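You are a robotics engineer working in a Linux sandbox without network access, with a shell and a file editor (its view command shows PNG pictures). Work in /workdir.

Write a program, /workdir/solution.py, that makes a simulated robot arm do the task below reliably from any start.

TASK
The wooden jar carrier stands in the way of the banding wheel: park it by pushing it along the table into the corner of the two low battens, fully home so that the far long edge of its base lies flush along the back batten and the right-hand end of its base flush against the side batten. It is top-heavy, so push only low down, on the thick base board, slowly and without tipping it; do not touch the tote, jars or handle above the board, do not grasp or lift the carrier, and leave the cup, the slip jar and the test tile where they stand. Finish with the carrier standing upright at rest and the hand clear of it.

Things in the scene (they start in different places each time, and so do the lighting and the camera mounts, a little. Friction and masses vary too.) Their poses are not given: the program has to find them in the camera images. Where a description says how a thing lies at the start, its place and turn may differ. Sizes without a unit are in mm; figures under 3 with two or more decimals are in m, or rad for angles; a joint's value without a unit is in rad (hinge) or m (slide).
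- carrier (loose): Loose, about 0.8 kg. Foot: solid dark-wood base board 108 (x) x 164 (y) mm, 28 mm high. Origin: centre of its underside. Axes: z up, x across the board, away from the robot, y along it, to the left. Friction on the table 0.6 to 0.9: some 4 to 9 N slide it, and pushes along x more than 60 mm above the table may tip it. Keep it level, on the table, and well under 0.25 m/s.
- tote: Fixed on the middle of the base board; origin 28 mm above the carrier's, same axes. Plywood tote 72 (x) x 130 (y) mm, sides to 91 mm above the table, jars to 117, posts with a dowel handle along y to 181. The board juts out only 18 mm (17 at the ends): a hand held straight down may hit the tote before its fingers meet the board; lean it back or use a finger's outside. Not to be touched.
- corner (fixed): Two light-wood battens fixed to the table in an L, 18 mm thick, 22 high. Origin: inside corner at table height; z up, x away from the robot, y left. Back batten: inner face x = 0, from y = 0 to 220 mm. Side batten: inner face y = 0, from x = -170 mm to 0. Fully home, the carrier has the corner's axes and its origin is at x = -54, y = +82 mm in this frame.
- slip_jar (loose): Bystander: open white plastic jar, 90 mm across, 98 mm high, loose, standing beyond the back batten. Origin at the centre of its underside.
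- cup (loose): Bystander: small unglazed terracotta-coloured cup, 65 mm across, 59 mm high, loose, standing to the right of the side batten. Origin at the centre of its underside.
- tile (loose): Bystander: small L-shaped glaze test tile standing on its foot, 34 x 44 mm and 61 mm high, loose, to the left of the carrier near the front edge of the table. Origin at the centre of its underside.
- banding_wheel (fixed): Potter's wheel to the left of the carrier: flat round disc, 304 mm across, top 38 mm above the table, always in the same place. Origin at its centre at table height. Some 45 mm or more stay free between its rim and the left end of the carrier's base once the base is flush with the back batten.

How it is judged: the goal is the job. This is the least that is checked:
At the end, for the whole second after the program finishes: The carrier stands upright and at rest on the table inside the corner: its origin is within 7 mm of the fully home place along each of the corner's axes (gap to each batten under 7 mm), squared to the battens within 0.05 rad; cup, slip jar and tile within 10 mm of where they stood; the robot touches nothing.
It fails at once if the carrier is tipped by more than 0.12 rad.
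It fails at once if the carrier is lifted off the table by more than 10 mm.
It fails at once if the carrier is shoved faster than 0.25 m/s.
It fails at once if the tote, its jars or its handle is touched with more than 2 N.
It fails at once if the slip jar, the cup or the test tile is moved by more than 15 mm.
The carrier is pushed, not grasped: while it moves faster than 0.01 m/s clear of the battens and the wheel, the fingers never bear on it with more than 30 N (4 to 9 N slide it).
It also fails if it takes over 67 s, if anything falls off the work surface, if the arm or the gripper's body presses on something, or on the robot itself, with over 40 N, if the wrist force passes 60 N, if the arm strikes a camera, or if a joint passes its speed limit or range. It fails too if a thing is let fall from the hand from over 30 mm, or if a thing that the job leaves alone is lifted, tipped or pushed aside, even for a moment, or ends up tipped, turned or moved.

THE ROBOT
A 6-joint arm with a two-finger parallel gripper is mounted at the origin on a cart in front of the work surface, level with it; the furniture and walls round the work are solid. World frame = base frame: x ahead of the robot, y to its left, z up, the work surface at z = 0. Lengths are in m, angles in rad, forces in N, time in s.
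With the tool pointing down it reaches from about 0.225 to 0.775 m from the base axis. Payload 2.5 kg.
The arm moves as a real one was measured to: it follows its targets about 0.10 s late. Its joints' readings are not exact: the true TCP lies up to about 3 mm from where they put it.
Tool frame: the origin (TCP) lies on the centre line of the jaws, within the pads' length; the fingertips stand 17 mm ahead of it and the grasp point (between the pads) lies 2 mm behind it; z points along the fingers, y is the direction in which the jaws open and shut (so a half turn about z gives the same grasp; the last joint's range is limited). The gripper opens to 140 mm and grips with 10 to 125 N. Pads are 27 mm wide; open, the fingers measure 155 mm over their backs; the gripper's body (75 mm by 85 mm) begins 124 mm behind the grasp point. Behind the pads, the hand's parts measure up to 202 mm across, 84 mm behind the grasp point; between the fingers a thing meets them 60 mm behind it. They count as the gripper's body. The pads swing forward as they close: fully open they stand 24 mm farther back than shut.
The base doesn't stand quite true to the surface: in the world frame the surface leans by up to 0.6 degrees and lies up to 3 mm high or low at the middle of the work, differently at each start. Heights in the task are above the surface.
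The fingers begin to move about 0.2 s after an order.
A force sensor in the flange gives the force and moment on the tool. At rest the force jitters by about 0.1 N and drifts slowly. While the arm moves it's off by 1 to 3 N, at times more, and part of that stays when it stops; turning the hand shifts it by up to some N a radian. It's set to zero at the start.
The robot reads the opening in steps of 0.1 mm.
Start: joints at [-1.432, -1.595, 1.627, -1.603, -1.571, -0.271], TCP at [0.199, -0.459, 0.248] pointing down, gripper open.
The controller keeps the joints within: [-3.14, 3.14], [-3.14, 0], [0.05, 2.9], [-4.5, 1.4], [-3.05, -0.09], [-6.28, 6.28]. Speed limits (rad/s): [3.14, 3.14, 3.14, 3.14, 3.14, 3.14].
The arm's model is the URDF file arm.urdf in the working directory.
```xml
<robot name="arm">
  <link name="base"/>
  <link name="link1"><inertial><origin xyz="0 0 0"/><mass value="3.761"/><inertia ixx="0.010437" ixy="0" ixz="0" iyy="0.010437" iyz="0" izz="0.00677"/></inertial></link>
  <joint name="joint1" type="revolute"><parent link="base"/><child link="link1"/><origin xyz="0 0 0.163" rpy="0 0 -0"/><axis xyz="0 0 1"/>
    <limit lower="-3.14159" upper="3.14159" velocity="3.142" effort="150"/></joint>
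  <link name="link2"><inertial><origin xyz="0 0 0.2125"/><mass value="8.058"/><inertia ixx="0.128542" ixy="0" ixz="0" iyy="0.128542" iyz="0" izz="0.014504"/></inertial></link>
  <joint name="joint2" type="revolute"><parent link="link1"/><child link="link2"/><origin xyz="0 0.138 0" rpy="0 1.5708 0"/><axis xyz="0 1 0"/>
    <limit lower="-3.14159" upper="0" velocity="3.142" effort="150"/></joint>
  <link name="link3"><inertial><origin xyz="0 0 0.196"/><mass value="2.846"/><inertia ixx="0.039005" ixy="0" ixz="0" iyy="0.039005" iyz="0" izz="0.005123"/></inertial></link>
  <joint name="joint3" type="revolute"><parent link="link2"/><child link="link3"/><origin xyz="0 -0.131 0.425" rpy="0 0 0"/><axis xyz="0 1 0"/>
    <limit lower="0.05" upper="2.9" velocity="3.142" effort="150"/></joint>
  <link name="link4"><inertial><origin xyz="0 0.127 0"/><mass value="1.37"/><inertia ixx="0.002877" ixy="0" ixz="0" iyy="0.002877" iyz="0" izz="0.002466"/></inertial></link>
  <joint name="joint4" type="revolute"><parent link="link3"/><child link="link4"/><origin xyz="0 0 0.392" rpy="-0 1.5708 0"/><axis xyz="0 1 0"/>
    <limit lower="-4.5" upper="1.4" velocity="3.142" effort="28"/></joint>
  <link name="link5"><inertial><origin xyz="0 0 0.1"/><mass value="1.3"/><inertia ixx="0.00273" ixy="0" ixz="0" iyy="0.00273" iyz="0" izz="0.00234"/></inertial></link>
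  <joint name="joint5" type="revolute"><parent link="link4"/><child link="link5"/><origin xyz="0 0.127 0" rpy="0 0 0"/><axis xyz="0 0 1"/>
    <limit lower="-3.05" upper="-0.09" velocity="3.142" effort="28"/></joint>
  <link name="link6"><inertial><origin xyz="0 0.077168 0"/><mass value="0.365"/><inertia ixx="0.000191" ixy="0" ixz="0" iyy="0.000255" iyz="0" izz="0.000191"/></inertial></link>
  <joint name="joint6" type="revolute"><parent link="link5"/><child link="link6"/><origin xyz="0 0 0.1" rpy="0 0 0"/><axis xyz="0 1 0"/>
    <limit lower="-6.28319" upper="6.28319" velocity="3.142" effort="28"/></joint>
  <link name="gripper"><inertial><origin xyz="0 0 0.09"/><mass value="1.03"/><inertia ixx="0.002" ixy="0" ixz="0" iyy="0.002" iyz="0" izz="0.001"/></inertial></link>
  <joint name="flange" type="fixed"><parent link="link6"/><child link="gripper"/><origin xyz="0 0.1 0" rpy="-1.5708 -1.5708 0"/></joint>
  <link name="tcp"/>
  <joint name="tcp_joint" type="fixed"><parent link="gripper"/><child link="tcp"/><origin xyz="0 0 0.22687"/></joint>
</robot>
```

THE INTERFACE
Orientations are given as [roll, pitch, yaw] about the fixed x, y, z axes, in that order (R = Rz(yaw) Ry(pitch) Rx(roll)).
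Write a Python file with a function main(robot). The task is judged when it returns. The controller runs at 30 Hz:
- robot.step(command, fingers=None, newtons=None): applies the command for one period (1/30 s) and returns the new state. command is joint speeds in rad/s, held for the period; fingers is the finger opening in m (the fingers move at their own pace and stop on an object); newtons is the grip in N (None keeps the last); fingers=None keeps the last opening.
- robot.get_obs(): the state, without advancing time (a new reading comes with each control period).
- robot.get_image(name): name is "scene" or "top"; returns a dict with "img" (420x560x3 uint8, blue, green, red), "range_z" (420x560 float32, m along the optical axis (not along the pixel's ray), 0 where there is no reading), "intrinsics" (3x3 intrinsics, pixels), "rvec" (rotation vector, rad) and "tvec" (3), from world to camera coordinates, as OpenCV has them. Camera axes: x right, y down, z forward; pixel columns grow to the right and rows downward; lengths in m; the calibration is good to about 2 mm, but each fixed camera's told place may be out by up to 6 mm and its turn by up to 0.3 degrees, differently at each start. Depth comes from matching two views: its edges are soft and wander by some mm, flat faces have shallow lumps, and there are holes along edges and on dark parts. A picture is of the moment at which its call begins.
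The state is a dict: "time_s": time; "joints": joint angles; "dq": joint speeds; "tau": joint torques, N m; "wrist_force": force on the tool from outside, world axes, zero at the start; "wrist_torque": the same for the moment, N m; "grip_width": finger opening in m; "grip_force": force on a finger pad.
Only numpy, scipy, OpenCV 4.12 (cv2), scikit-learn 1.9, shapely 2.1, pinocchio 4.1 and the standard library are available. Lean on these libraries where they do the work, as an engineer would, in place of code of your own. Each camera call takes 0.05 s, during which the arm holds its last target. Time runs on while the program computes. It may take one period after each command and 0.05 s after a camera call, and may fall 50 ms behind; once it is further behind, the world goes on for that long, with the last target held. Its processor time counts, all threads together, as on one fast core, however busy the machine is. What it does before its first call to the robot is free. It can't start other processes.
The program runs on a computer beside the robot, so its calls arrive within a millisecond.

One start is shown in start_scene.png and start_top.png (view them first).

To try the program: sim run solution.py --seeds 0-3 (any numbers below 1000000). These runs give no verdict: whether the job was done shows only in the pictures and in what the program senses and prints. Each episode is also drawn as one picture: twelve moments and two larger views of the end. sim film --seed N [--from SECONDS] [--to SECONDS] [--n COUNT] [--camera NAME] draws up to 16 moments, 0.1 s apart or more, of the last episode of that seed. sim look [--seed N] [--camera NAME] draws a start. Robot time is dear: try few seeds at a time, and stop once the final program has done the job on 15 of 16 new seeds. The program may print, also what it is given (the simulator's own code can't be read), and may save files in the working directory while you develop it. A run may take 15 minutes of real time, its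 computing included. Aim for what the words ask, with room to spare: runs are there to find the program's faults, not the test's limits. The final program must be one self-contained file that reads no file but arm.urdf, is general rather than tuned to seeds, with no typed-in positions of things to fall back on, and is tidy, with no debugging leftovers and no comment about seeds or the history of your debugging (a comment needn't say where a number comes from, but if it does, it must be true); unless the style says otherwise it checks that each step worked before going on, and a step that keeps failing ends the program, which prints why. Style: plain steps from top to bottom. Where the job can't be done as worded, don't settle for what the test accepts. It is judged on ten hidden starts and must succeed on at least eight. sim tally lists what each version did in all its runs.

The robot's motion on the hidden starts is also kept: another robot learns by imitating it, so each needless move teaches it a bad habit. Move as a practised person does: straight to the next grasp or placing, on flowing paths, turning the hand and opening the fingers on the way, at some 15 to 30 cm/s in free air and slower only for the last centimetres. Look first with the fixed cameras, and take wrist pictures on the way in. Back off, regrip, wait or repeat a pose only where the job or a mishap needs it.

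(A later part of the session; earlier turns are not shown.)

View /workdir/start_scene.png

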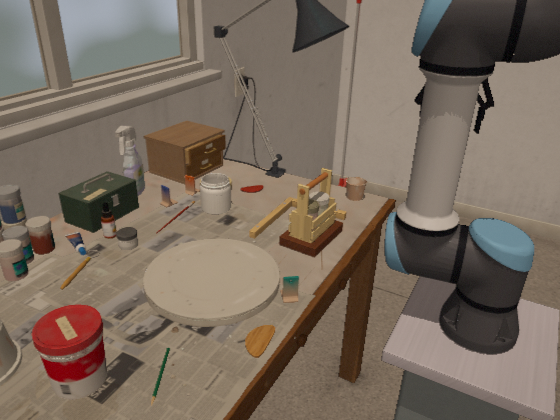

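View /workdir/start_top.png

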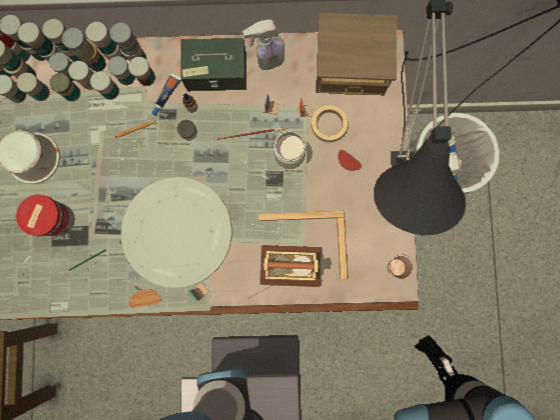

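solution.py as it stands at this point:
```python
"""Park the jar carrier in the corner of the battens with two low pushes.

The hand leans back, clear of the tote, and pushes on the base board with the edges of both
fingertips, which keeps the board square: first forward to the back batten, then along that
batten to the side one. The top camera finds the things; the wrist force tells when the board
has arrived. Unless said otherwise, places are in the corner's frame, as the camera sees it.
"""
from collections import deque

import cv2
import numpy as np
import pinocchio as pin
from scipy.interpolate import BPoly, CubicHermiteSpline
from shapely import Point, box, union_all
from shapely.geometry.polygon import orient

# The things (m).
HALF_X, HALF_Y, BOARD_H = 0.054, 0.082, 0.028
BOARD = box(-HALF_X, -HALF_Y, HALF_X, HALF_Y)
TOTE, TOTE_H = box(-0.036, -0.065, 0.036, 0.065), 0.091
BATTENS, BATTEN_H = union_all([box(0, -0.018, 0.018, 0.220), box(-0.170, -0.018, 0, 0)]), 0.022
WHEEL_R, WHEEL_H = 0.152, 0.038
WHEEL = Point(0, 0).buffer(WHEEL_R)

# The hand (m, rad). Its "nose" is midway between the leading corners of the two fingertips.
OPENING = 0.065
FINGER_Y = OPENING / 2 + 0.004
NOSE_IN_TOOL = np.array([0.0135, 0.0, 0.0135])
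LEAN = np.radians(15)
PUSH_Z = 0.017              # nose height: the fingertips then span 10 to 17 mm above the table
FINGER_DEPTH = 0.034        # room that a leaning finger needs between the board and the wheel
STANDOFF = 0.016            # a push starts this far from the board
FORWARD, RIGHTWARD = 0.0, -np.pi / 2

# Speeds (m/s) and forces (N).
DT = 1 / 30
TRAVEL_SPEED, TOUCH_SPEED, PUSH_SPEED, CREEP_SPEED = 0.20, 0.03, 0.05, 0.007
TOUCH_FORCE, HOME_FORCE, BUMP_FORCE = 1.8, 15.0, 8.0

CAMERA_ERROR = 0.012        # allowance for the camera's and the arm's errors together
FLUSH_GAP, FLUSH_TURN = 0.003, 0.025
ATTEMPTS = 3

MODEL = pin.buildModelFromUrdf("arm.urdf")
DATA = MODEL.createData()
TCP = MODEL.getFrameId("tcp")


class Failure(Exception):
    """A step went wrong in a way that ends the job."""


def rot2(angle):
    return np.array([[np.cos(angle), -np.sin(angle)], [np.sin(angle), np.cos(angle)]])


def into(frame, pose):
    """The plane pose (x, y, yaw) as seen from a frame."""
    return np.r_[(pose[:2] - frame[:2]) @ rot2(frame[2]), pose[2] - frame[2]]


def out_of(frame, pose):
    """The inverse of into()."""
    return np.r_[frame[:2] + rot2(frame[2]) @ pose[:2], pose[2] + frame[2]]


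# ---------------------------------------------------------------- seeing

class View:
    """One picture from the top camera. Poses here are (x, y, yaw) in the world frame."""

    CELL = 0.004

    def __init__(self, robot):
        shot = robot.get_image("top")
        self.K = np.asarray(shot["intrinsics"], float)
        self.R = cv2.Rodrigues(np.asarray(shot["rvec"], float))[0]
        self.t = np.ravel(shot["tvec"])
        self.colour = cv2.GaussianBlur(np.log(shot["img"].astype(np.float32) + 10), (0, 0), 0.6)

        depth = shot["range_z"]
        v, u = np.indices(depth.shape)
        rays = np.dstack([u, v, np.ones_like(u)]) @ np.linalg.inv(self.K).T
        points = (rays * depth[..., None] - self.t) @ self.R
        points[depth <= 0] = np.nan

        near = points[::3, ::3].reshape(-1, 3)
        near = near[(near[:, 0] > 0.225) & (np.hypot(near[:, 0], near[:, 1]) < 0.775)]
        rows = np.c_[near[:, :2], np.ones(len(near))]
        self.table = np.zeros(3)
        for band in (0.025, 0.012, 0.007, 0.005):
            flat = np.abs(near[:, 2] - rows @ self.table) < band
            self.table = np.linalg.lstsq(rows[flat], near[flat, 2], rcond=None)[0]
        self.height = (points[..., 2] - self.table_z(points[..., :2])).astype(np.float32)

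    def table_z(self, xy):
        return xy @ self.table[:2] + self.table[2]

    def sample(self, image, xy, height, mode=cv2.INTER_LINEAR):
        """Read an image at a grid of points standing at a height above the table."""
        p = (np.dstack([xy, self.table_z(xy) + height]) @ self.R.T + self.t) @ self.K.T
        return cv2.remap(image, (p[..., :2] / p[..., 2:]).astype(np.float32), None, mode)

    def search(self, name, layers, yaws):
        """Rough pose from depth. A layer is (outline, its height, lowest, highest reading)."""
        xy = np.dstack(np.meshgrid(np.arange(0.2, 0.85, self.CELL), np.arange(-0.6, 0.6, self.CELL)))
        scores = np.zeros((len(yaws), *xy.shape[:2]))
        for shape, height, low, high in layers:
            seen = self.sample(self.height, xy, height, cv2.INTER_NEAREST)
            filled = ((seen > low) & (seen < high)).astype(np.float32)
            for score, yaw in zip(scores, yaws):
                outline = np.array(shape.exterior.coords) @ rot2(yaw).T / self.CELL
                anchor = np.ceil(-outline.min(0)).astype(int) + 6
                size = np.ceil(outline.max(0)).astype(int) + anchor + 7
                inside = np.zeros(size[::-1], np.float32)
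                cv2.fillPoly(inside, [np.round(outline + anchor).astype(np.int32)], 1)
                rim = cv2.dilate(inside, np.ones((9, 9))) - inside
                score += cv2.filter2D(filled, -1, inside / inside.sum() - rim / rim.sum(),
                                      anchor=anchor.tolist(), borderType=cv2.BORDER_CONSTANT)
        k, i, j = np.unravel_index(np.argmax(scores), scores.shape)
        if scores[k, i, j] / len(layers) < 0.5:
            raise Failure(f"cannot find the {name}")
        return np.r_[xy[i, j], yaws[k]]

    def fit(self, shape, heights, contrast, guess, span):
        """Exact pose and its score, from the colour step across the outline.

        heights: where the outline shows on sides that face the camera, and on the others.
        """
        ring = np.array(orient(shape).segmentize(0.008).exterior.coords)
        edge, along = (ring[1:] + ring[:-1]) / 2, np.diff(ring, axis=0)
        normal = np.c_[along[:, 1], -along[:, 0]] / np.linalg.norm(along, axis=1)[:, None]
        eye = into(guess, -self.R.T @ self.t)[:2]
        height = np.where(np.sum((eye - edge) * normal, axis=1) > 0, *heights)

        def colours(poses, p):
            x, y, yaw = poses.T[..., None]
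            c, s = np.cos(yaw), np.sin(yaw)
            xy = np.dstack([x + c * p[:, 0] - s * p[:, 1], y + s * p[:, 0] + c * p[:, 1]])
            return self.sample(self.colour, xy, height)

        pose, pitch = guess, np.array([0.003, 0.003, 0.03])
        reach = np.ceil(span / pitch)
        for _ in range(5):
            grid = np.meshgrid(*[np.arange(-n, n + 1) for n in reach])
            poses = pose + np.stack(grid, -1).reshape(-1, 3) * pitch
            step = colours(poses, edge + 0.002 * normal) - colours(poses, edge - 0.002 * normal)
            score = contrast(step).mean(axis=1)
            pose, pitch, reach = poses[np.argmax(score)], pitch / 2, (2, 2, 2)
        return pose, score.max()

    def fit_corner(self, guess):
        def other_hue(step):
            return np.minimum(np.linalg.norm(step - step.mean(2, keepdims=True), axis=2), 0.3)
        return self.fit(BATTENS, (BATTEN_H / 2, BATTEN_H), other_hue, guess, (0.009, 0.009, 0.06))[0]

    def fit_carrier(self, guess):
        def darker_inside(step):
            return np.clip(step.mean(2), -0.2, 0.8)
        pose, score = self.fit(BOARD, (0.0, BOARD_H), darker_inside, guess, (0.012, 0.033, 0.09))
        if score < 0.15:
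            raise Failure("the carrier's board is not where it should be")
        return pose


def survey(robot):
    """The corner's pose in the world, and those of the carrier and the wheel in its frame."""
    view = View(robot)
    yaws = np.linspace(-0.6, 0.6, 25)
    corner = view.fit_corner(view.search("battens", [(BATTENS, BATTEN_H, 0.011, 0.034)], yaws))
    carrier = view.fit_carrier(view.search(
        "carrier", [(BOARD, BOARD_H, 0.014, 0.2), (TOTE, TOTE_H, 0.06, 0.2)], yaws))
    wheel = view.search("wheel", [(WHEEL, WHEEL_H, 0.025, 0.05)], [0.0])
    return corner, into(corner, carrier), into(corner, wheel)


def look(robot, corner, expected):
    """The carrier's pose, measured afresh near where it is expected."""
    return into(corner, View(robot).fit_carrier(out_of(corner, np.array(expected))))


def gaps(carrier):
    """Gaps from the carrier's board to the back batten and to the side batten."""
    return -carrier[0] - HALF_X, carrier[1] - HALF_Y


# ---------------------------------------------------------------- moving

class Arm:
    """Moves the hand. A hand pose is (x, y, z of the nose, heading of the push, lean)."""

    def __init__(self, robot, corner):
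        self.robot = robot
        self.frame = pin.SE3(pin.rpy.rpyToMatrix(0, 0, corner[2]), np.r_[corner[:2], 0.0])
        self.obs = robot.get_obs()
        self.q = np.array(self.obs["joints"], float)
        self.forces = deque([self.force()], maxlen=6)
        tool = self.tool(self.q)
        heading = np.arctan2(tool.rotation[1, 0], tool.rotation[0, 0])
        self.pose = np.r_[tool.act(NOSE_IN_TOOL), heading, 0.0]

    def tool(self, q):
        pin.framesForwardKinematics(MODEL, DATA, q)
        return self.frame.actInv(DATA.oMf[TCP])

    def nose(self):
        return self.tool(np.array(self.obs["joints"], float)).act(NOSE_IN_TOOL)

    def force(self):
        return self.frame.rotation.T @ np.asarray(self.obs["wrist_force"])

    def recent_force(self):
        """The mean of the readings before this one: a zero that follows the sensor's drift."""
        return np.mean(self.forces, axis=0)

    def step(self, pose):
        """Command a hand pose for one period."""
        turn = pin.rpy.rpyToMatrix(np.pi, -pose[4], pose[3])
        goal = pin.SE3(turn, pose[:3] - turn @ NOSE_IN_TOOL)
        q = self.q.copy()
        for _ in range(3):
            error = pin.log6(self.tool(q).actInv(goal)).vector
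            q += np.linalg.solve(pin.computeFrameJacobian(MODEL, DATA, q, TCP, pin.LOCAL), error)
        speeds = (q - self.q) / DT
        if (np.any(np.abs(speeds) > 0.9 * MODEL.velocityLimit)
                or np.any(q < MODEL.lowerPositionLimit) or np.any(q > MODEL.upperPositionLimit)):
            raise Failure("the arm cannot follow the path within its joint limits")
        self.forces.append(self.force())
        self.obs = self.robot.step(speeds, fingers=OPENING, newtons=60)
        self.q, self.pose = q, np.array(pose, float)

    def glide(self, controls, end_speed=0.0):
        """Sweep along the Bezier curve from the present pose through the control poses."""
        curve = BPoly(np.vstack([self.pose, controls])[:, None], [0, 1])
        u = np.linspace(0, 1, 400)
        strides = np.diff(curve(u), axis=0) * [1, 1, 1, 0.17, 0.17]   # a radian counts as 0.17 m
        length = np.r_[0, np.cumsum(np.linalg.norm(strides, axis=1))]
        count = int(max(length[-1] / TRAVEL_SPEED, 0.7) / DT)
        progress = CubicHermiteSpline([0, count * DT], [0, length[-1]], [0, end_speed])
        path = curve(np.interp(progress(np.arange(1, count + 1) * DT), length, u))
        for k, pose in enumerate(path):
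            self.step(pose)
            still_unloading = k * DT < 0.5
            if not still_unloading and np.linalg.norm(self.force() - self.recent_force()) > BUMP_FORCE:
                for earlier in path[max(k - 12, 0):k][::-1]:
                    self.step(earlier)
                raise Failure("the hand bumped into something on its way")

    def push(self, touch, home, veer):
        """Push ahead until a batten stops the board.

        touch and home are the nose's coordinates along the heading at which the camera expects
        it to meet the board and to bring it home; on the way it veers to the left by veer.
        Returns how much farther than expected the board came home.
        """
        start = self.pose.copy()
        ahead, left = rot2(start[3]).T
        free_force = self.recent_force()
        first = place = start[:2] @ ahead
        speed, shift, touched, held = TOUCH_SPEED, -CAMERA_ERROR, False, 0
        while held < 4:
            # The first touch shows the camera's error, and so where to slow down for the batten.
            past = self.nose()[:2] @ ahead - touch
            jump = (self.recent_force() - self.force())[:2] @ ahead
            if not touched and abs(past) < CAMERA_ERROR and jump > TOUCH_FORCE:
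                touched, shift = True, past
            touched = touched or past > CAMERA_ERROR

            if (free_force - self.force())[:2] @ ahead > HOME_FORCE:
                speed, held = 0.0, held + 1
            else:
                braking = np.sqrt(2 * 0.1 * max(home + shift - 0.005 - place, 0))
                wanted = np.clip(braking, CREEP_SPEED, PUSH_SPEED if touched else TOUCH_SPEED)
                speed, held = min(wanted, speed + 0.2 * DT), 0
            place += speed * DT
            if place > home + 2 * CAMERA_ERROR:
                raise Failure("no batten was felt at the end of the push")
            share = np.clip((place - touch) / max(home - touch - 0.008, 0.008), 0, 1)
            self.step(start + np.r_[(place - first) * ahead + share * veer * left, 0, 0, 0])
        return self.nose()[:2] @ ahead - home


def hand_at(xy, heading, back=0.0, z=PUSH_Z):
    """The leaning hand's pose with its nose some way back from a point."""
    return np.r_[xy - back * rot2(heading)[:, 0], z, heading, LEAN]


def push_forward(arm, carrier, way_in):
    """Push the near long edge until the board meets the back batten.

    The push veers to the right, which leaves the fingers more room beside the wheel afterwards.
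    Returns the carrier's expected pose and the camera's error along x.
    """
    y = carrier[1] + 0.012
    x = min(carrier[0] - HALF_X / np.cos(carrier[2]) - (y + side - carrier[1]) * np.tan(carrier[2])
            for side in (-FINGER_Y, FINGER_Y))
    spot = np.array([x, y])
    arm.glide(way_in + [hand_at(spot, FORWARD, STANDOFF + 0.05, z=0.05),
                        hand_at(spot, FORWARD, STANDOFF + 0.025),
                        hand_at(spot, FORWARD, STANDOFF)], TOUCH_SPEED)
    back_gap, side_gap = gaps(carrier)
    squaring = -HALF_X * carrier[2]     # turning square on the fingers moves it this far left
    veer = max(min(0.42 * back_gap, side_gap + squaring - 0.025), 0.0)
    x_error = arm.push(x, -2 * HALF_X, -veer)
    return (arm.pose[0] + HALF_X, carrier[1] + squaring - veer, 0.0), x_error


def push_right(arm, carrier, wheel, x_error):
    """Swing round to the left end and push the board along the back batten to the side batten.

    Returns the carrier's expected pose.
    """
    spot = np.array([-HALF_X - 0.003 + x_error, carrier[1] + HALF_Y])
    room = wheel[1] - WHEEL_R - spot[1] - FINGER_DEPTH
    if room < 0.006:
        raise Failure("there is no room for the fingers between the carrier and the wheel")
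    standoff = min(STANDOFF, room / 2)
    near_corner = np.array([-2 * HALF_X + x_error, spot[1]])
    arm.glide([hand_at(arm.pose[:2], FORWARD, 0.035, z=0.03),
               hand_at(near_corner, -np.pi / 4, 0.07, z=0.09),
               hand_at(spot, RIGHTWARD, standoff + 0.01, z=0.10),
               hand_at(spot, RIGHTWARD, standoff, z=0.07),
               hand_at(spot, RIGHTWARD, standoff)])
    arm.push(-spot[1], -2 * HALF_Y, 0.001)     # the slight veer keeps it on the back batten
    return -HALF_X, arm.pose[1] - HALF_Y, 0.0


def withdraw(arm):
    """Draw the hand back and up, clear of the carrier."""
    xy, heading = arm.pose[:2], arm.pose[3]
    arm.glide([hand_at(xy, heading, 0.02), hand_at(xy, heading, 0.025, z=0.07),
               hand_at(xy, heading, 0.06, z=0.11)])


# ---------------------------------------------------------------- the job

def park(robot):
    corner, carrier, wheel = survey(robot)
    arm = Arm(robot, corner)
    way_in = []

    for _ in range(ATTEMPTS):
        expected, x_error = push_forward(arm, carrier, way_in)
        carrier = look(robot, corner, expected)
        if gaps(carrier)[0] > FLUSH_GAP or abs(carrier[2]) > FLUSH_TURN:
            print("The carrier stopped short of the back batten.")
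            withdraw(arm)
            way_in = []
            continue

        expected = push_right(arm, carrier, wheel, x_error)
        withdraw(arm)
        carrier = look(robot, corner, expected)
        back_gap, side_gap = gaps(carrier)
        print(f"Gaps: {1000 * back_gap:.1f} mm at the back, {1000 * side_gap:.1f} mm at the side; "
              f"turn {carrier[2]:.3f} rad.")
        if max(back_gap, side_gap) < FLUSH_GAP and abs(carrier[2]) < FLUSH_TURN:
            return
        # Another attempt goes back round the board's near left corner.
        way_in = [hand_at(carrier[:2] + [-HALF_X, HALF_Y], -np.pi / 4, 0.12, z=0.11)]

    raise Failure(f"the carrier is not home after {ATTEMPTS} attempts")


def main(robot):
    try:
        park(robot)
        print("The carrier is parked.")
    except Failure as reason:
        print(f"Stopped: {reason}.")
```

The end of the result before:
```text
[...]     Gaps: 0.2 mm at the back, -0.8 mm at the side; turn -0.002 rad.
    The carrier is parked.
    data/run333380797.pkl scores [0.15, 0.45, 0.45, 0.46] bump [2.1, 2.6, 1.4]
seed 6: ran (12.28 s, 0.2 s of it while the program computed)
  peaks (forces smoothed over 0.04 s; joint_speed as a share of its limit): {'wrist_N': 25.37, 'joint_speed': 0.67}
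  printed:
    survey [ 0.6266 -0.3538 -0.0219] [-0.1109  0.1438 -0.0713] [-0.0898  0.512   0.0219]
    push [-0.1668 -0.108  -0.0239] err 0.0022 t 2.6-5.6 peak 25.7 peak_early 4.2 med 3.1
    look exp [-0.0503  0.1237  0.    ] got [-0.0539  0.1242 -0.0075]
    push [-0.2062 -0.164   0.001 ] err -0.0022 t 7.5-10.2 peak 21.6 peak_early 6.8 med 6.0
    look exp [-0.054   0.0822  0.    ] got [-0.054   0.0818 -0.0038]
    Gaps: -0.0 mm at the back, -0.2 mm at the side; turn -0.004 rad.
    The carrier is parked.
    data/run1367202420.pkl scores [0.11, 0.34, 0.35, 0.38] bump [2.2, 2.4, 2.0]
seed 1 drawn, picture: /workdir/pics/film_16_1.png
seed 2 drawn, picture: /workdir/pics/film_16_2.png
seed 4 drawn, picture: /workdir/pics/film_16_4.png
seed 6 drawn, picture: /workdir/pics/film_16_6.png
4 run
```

```bash
cd /workdir; python3 - <<'E'
s=open('solution.py').read()
def rep(a,b):
    global s
    assert s.count(a)==1,a
    s=s.replace(a,b)
rep("CAMERA_ERROR = 0.012","CAMERA_ERROR = 0.014")
rep("STANDOFF = 0.016","STANDOFF = 0.018")
rep("-2 * HALF_Y, 0.001)     #","-2 * HALF_Y, 0.0005)    #")
rep("return (arm.pose[0] + HALF_X, carrier","return (-HALF_X + min(x_error, 0.0), carrier")
rep("return -HALF_X, arm.pose[1] - HALF_Y, 0.0","return -HALF_X, max(arm.pose[1] - HALF_Y, HALF_Y), 0.0")
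rep("a leaning finger needs between the board and the wheel","a leaning finger needs between the board and the wheel")
open('solution.py','w').write(s)
E
python3 dev/mk.py; cp dev/logged.py dev/fault.py; cat >> dev/fault.py <<'E'
_p2=Arm.push; N=[0]
def faulty(s,t,h,v):
    N[0]+=1
    if N[0] not in (1,3): return _p2(s,t,h,v)
    a=rot2(s.pose[3])[:,0]
    while s.pose[:2]@a<h-.018: s.step(s.pose+np.r_[a*.001,0,0,0])
    for _ in range(4): s.step(s.pose)
    return s.nose()[:2]@a-h
Arm.push=faulty
E
sim run dev/fault.py --seeds 3
```

```text
seed 3: ran (25.93 s, 0.2 s of it while the program computed)
  peaks (forces smoothed over 0.04 s; joint_speed as a share of its limit): {'wrist_N': 30.42, 'joint_speed': 0.68}
  printed:
    survey [ 0.6364 -0.3019  0.0181] [-0.1414  0.1376 -0.1344] [-0.0801  0.4594 -0.0181]
    look exp [-0.0717  0.1081  0.    ] got [-0.0746  0.1448  0.0075]
    The carrier stopped short of the back batten.
    push [-0.129  -0.108  -0.0087] err 0.0028 t 7.4-9.9 peak 28.9 peak_early 7.7 med 6.3
    look exp [-0.054   0.1357  0.    ] got [-0.054   0.1379  0.    ]
    look exp [-0.054   0.0999  0.    ] got [-0.0541  0.0945  0.0056]
    Gaps: 0.1 mm at the back, 12.5 mm at the side; turn 0.006 rad.
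    push [-0.1084 -0.108  -0.    ] err 0.0030 t 16.4-19.7 peak 30.6 peak_early 1.4 med 1.0
    look exp [-0.054   0.0942  0.    ] got [-0.054   0.0944  0.0056]
    push [-0.1764 -0.164   0.0005] err -0.0047 t 21.6-23.9 peak 22.5 peak_early 6.7 med 6.0
    look exp [-0.054   0.0845  0.    ] got [-0.0539  0.0815 -0.0019]
    Gaps: -0.1 mm at the back, -0.5 mm at the side; turn -0.002 rad.
    The carrier is parked.
    data/run2626305835.pkl scores [0.15, 0.44, 0.42, 0.47, 0.47, 0.45, 0.48] bump [2.4, 1.9, 1.7, 2.2, 1.7, 2.6, 2.7, 1.7]
seed 3 drawn, picture: /workdir/pics/film_17_3.png
1 run
```

```bash
cd /workdir; sim run solution.py --seeds 100-107 | grep -v drawn
```

```text
seed 100: ran (12.77 s, 0.23 s of it while the program computed)
  peaks (forces smoothed over 0.04 s; joint_speed as a share of its limit): {'wrist_N': 28.44, 'joint_speed': 0.72}
  printed:
    Gaps: 0.1 mm at the back, -1.3 mm at the side; turn 0.000 rad.
    The carrier is parked.
seed 101: ran (13.23 s, 0.22 s of it while the program computed)
  peaks (forces smoothed over 0.04 s; joint_speed as a share of its limit): {'wrist_N': 28.65, 'joint_speed': 0.66}
  printed:
    Gaps: -1.1 mm at the back, -1.3 mm at the side; turn -0.006 rad.
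    The carrier is parked.
seed 102: ran (12.37 s, 0.19 s of it while the program computed)
  peaks (forces smoothed over 0.04 s; joint_speed as a share of its limit): {'wrist_N': 27.34, 'joint_speed': 0.71}
  printed:
    Gaps: -0.0 mm at the back, -0.4 mm at the side; turn 0.007 rad.
    The carrier is parked.
seed 103: ran (13.18 s, 0.2 s of it while the program computed)
  peaks (forces smoothed over 0.04 s; joint_speed as a share of its limit): {'wrist_N': 30.41, 'joint_speed': 0.7}
  printed:
    Gaps: 0.0 mm at the back, -0.4 mm at the side; turn 0.000 rad.
    The carrier is parked.
seed 104: ran (13.29 s, 0.21 s of it while the program computed)
  peaks (forces smoothed over 0.04 s; joint_speed as a share of its limit): {'wrist_N': 27.27, 'joint_speed': 0.67}
  printed:
    Gaps: 0.1 mm at the back, -1.3 mm at the side; turn -0.002 rad.
    The carrier is parked.
seed 105: ran (13.28 s, 0.2 s of it while the program computed)
  peaks (forces smoothed over 0.04 s; joint_speed as a share of its limit): {'wrist_N': 25.2, 'joint_speed': 0.68}
  printed:
    Gaps: -0.4 mm at the back, -1.1 mm at the side; turn 0.002 rad.
    The carrier is parked.
seed 106: ran (12.63 s, 0.18 s of it while the program computed)
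  peaks (forces smoothed over 0.04 s; joint_speed as a share of its limit): {'wrist_N': 25.78, 'joint_speed': 0.66}
  printed:
    Gaps: -1.1 mm at the back, -1.3 mm at the side; turn -0.007 rad.
    The carrier is parked.
seed 107: ran (12.36 s, 0.21 s of it while the program computed)
  peaks (forces smoothed over 0.04 s; joint_speed as a share of its limit): {'wrist_N': 28.89, 'joint_speed': 0.7}
  printed:
    Gaps: -0.4 mm at the back, -0.9 mm at the side; turn 0.006 rad.
    The carrier is parked.
8 run
```

```bash
cd /workdir; sim run solution.py --seeds 108-115; sim tally; sim film --seed 108 --from 5.5 --to 11 --n 12; cat solution.py | sed -n 185,380p
```

```text
seed 108: ran (12.77 s, 0.22 s of it while the program computed)
  peaks (forces smoothed over 0.04 s; joint_speed as a share of its limit): {'wrist_N': 30.6, 'joint_speed': 0.67}
  printed:
    Gaps: -0.5 mm at the back, -0.7 mm at the side; turn -0.002 rad.
    The carrier is parked.
seed 109: ran (12.36 s, 0.24 s of it while the program computed)
  peaks (forces smoothed over 0.04 s; joint_speed as a share of its limit): {'wrist_N': 28.8, 'joint_speed': 0.69}
  printed:
    Gaps: -0.2 mm at the back, -0.6 mm at the side; turn -0.002 rad.
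    The carrier is parked.
seed 110: ran (13.27 s, 0.22 s of it while the program computed)
  peaks (forces smoothed over 0.04 s; joint_speed as a share of its limit): {'wrist_N': 28.23, 'joint_speed': 0.68}
  printed:
    Gaps: -0.6 mm at the back, -1.3 mm at the side; turn -0.004 rad.
    The carrier is parked.
seed 111: ran (12.23 s, 0.22 s of it while the program computed)
  peaks (forces smoothed over 0.04 s; joint_speed as a share of its limit): {'wrist_N': 27.99, 'joint_speed': 0.7}
  printed:
    Gaps: -0.8 mm at the back, -1.1 mm at the side; turn -0.002 rad.
    The carrier is parked.
seed 112: ran (13.14 s, 0.19 s of it while the program computed)
  peaks (forces smoothed over 0.04 s; joint_speed as a share of its limit): {'wrist_N': 26.24, 'joint_speed': 0.67}
  printed:
    Gaps: -0.7 mm at the back, -1.1 mm at the side; turn -0.004 rad.
    The carrier is parked.
seed 113: ran (13.0 s, 0.22 s of it while the program computed)
  peaks (forces smoothed over 0.04 s; joint_speed as a share of its limit): {'wrist_N': 28.7, 'joint_speed': 0.68}
  printed:
    Gaps: 0.0 mm at the back, -1.3 mm at the side; turn 0.000 rad.
    The carrier is parked.
seed 114: ran (12.65 s, 0.23 s of it while the program computed)
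  peaks (forces smoothed over 0.04 s; joint_speed as a share of its limit): {'wrist_N': 28.71, 'joint_speed': 0.68}
  printed:
    Gaps: 0.3 mm at the back, -0.1 mm at the side; turn -0.002 rad.
    The carrier is parked.
seed 115: ran (13.03 s, 0.22 s of it while the program computed)
  peaks (forces smoothed over 0.04 s; joint_speed as a share of its limit): {'wrist_N': 25.33, 'joint_speed': 0.69}
  printed:
    Gaps: -0.3 mm at the back, -0.8 mm at the side; turn 0.000 rad.
    The carrier is parked.
seed 108 drawn, picture: /workdir/pics/film_33_108.png
seed 109 drawn, picture: /workdir/pics/film_33_109.png
seed 110 drawn, picture: /workdir/pics/film_33_110.png
seed 111 drawn, picture: /workdir/pics/film_33_111.png
seed 112 drawn, picture: /workdir/pics/film_33_112.png
seed 113 drawn, picture: /workdir/pics/film_33_113.png
seed 114 drawn, picture: /workdir/pics/film_33_114.png
seed 115 drawn, picture: /workdir/pics/film_33_115.png
8 run
version 1, dev/grab.py: 8 runs, on seeds 0-7; peak wrist force 0 N, highest fall 0 mm, largest shift of a thing to be left alone 0 mm
version 2, dev/probe.py: 1 runs, on seeds 0; peak wrist force 64 N, highest fall 0 mm, largest shift of a thing to be left alone 0 mm
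version 3, dev/probe.py: 1 runs, on seeds 0; peak wrist force 31 N, highest fall 0 mm, largest shift of a thing to be left alone 0 mm
version 4, dev/logged.py: 2 runs, on seeds 0,5; peak wrist force 26 N, highest fall 0 mm, largest shift of a thing to be left alone 0 mm
version 5, dev/logged.py: 4 runs, on seeds 1-2,4,6; peak wrist force 28 N, highest fall 0 mm, largest shift of a thing to be left alone 0 mm
version 6, dev/fault.py: 1 runs, on seeds 3; peak wrist force 30 N, highest fall 0 mm, largest shift of a thing to be left alone 0 mm
version 7, solution.py as it stands: 16 runs, on seeds 100-115; peak wrist force 31 N, highest fall 0 mm, largest shift of a thing to be left alone 0 mm
picture: /workdir/pics/part_0_108.png


# ---------------------------------------------------------------- moving

class Arm:
    """Moves the hand. A hand pose is (x, y, z of the nose, heading of the push, lean)."""

    def __init__(self, robot, corner):
        self.robot = robot
        self.frame = pin.SE3(pin.rpy.rpyToMatrix(0, 0, corner[2]), np.r_[corner[:2], 0.0])
        self.obs = robot.get_obs()
        self.q = np.array(self.obs["joints"], float)
        self.forces = deque([self.force()], maxlen=6)
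        tool = self.tool(self.q)
        heading = np.arctan2(tool.rotation[1, 0], tool.rotation[0, 0])
        self.pose = np.r_[tool.act(NOSE_IN_TOOL), heading, 0.0]

    def tool(self, q):
        pin.framesForwardKinematics(MODEL, DATA, q)
        return self.frame.actInv(DATA.oMf[TCP])

    def nose(self):
        return self.tool(np.array(self.obs["joints"], float)).act(NOSE_IN_TOOL)

    def force(self):
        return self.frame.rotation.T @ np.asarray(self.obs["wrist_force"])

    def recent_force(self):
        """The mean of the readings before this one: a zero that follows the sensor's drift."""
        return np.mean(self.forces, axis=0)

    def step(self, pose):
        """Command a hand pose for one period."""
        turn = pin.rpy.rpyToMatrix(np.pi, -pose[4], pose[3])
        goal = pin.SE3(turn, pose[:3] - turn @ NOSE_IN_TOOL)
        q = self.q.copy()
        for _ in range(3):
            error = pin.log6(self.tool(q).actInv(goal)).vector
            q += np.linalg.solve(pin.computeFrameJacobian(MODEL, DATA, q, TCP, pin.LOCAL), error)
        speeds = (q - self.q) / DT
        if (np.any(np.abs(speeds) > 0.9 * MODEL.velocityLimit)
                or np.any(q < MODEL.lowerPositionLimit) or np.any(q > MODEL.upperPositionLimit)):
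            raise Failure("the arm cannot follow the path within its joint limits")
        self.forces.append(self.force())
        self.obs = self.robot.step(speeds, fingers=OPENING, newtons=60)
        self.q, self.pose = q, np.array(pose, float)

    def glide(self, controls, end_speed=0.0):
        """Sweep along the Bezier curve from the present pose through the control poses."""
        curve = BPoly(np.vstack([self.pose, controls])[:, None], [0, 1])
        u = np.linspace(0, 1, 400)
        strides = np.diff(curve(u), axis=0) * [1, 1, 1, 0.17, 0.17]   # a radian counts as 0.17 m
        length = np.r_[0, np.cumsum(np.linalg.norm(strides, axis=1))]
        count = int(max(length[-1] / TRAVEL_SPEED, 0.7) / DT)
        progress = CubicHermiteSpline([0, count * DT], [0, length[-1]], [0, end_speed])
        path = curve(np.interp(progress(np.arange(1, count + 1) * DT), length, u))
        for k, pose in enumerate(path):
            self.step(pose)
            still_unloading = k * DT < 0.5
            if not still_unloading and np.linalg.norm(self.force() - self.recent_force()) > BUMP_FORCE:
                for earlier in path[max(k - 12, 0):k][::-1]:
                    self.step(earlier)
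                raise Failure("the hand bumped into something on its way")

    def push(self, touch, home, veer):
        """Push ahead until a batten stops the board.

        touch and home are the nose's coordinates along the heading at which the camera expects
        it to meet the board and to bring it home; on the way it veers to the left by veer.
        Returns how much farther than expected the board came home.
        """
        start = self.pose.copy()
        ahead, left = rot2(start[3]).T
        free_force = self.recent_force()
        first = place = start[:2] @ ahead
        speed, shift, touched, held = TOUCH_SPEED, -CAMERA_ERROR, False, 0
        while held < 4:
            # The first touch shows the camera's error, and so where to slow down for the batten.
            past = self.nose()[:2] @ ahead - touch
            jump = (self.recent_force() - self.force())[:2] @ ahead
            if not touched and abs(past) < CAMERA_ERROR and jump > TOUCH_FORCE:
                touched, shift = True, past
            touched = touched or past > CAMERA_ERROR

            if (free_force - self.force())[:2] @ ahead > HOME_FORCE:
                speed, held = 0.0, held + 1
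            else:
                braking = np.sqrt(2 * 0.1 * max(home + shift - 0.005 - place, 0))
                wanted = np.clip(braking, CREEP_SPEED, PUSH_SPEED if touched else TOUCH_SPEED)
                speed, held = min(wanted, speed + 0.2 * DT), 0
            place += speed * DT
            if place > home + 2 * CAMERA_ERROR:
                raise Failure("no batten was felt at the end of the push")
            share = np.clip((place - touch) / max(home - touch - 0.008, 0.008), 0, 1)
            self.step(start + np.r_[(place - first) * ahead + share * veer * left, 0, 0, 0])
        return self.nose()[:2] @ ahead - home


def hand_at(xy, heading, back=0.0, z=PUSH_Z):
    """The leaning hand's pose with its nose some way back from a point."""
    return np.r_[xy - back * rot2(heading)[:, 0], z, heading, LEAN]


def push_forward(arm, carrier, way_in):
    """Push the near long edge until the board meets the back batten.

    The push veers to the right, which leaves the fingers more room beside the wheel afterwards.
    Returns the carrier's expected pose and the camera's error along x.
    """
    y = carrier[1] + 0.012
    x = min(carrier[0] - HALF_X / np.cos(carrier[2]) - (y + side - carrier[1]) * np.tan(carrier[2])
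            for side in (-FINGER_Y, FINGER_Y))
    spot = np.array([x, y])
    arm.glide(way_in + [hand_at(spot, FORWARD, STANDOFF + 0.05, z=0.05),
                        hand_at(spot, FORWARD, STANDOFF + 0.025),
                        hand_at(spot, FORWARD, STANDOFF)], TOUCH_SPEED)
    back_gap, side_gap = gaps(carrier)
    squaring = -HALF_X * carrier[2]     # turning square on the fingers moves it this far left
    veer = max(min(0.42 * back_gap, side_gap + squaring - 0.025), 0.0)
    x_error = arm.push(x, -2 * HALF_X, -veer)
    return (-HALF_X + min(x_error, 0.0), carrier[1] + squaring - veer, 0.0), x_error


def push_right(arm, carrier, wheel, x_error):
    """Swing round to the left end and push the board along the back batten to the side batten.

    Returns the carrier's expected pose.
    """
    spot = np.array([-HALF_X - 0.003 + x_error, carrier[1] + HALF_Y])
    room = wheel[1] - WHEEL_R - spot[1] - FINGER_DEPTH
    if room < 0.006:
        raise Failure("there is no room for the fingers between the carrier and the wheel")
    standoff = min(STANDOFF, room / 2)
    near_corner = np.array([-2 * HALF_X + x_error, spot[1]])
    arm.glide([hand_at(arm.pose[:2], FORWARD, 0.035, z=0.03),
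               hand_at(near_corner, -np.pi / 4, 0.07, z=0.09),
               hand_at(spot, RIGHTWARD, standoff + 0.01, z=0.10),
               hand_at(spot, RIGHTWARD, standoff, z=0.07),
               hand_at(spot, RIGHTWARD, standoff)])
    arm.push(-spot[1], -2 * HALF_Y, 0.0005)    # the slight veer keeps it on the back batten
    return -HALF_X, max(arm.pose[1] - HALF_Y, HALF_Y), 0.0


def withdraw(arm):
    """Draw the hand back and up, clear of the carrier."""
    xy, heading = arm.pose[:2], arm.pose[3]
    arm.glide([hand_at(xy, heading, 0.02), hand_at(xy, heading, 0.025, z=0.07),
               hand_at(xy, heading, 0.06, z=0.11)])


# ---------------------------------------------------------------- the job

def park(robot):
    corner, carrier, wheel = survey(robot)
    arm = Arm(robot, corner)
    way_in = []

    for _ in range(ATTEMPTS):
        expected, x_error = push_forward(arm, carrier, way_in)
        carrier = look(robot, corner, expected)
        if gaps(carrier)[0] > FLUSH_GAP or abs(carrier[2]) > FLUSH_TURN:
            print("The carrier stopped short of the back batten.")
            withdraw(arm)
            way_in = []
            continue

        expected = push_right(arm, carrier, wheel, x_error)
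        withdraw(arm)
        carrier = look(robot, corner, expected)
        back_gap, side_gap = gaps(carrier)
        print(f"Gaps: {1000 * back_gap:.1f} mm at the back, {1000 * side_gap:.1f} mm at the side; "
              f"turn {carrier[2]:.3f} rad.")
        if max(back_gap, side_gap) < FLUSH_GAP and abs(carrier[2]) < FLUSH_TURN:
            return
        # Another attempt goes back round the board's near left corner.
        way_in = [hand_at(carrier[:2] + [-HALF_X, HALF_Y], -np.pi / 4, 0.12, z=0.11)]

    raise Failure(f"the carrier is not home after {ATTEMPTS} attempts")


def main(robot):
    try:
        park(robot)
        print("The carrier is parked.")
    except Failure as reason:
        print(f"Stopped: {reason}.")
```

View /workdir/pics/part_0_108.png

View /workdir/pics/film_33_113.png

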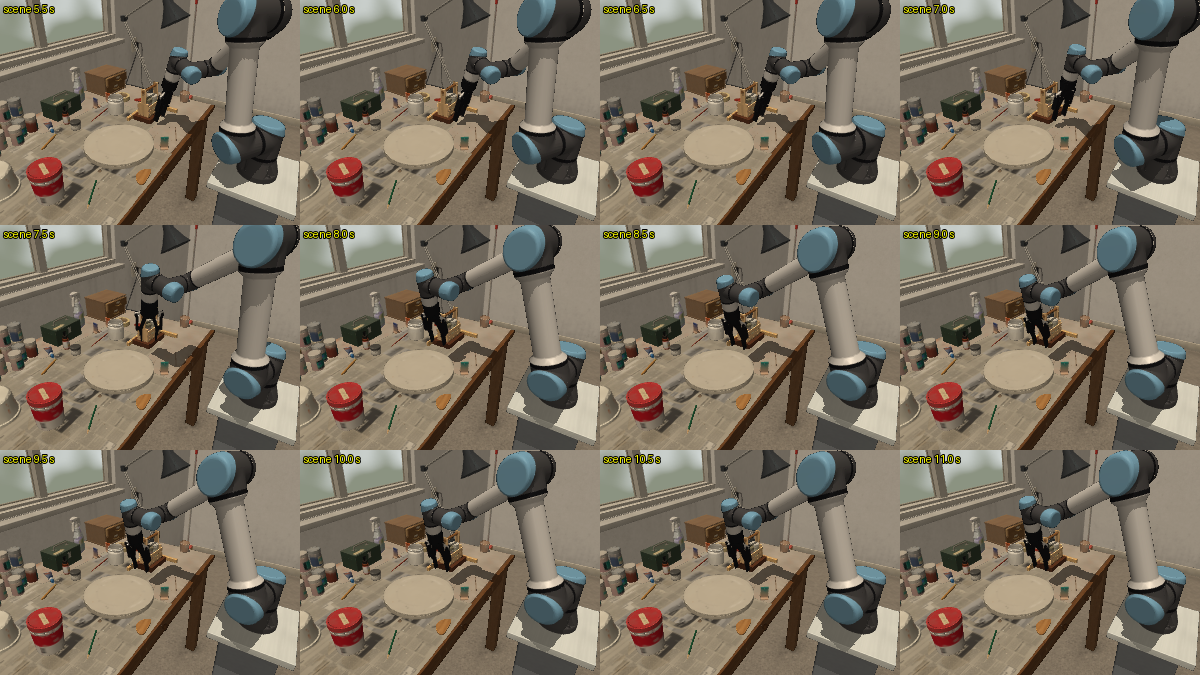

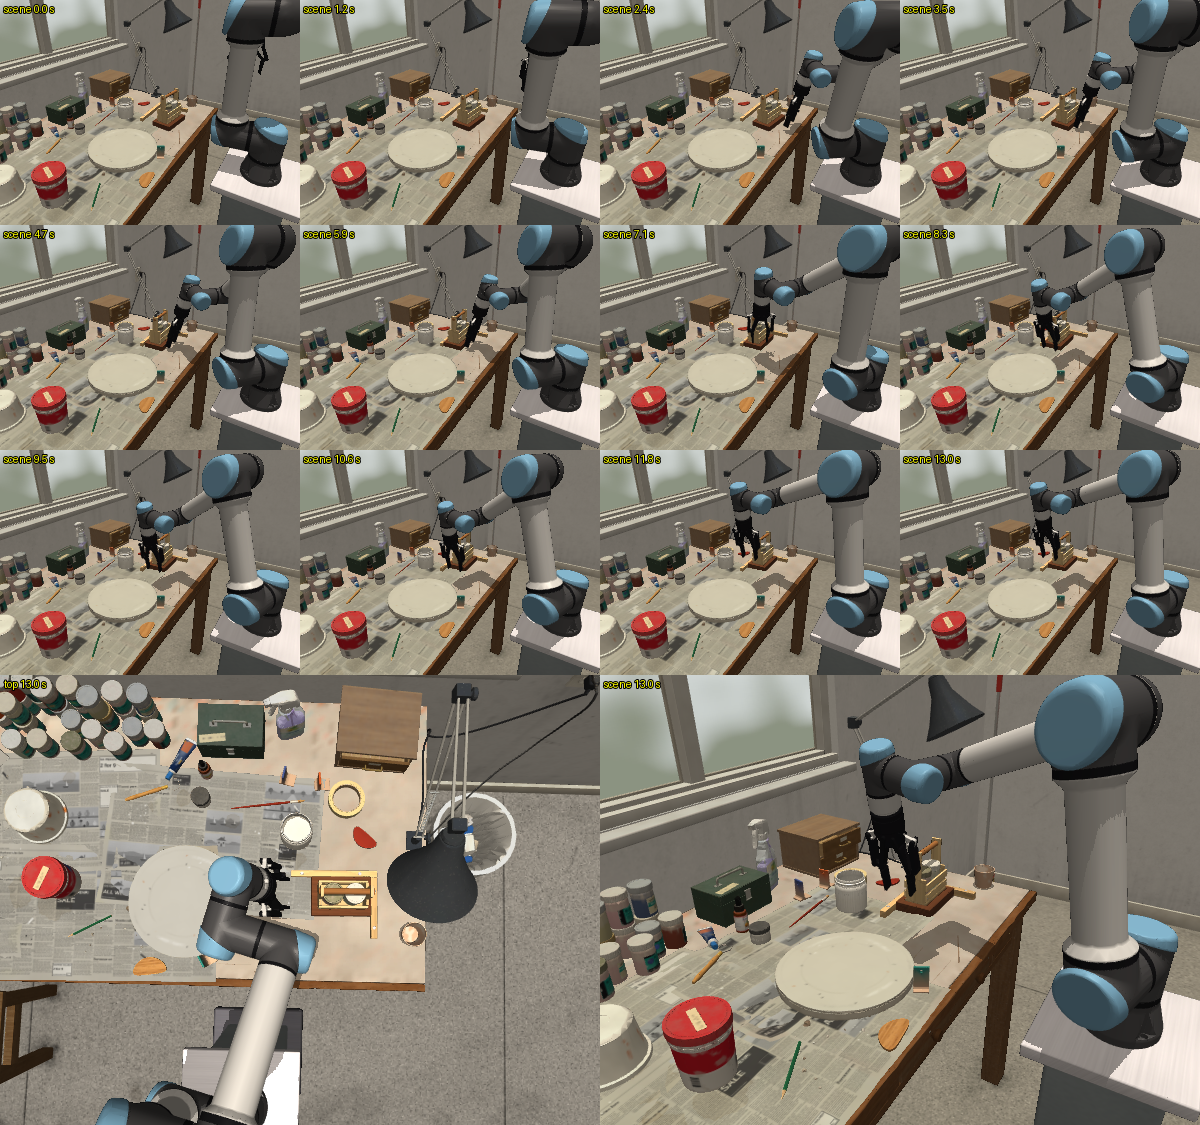

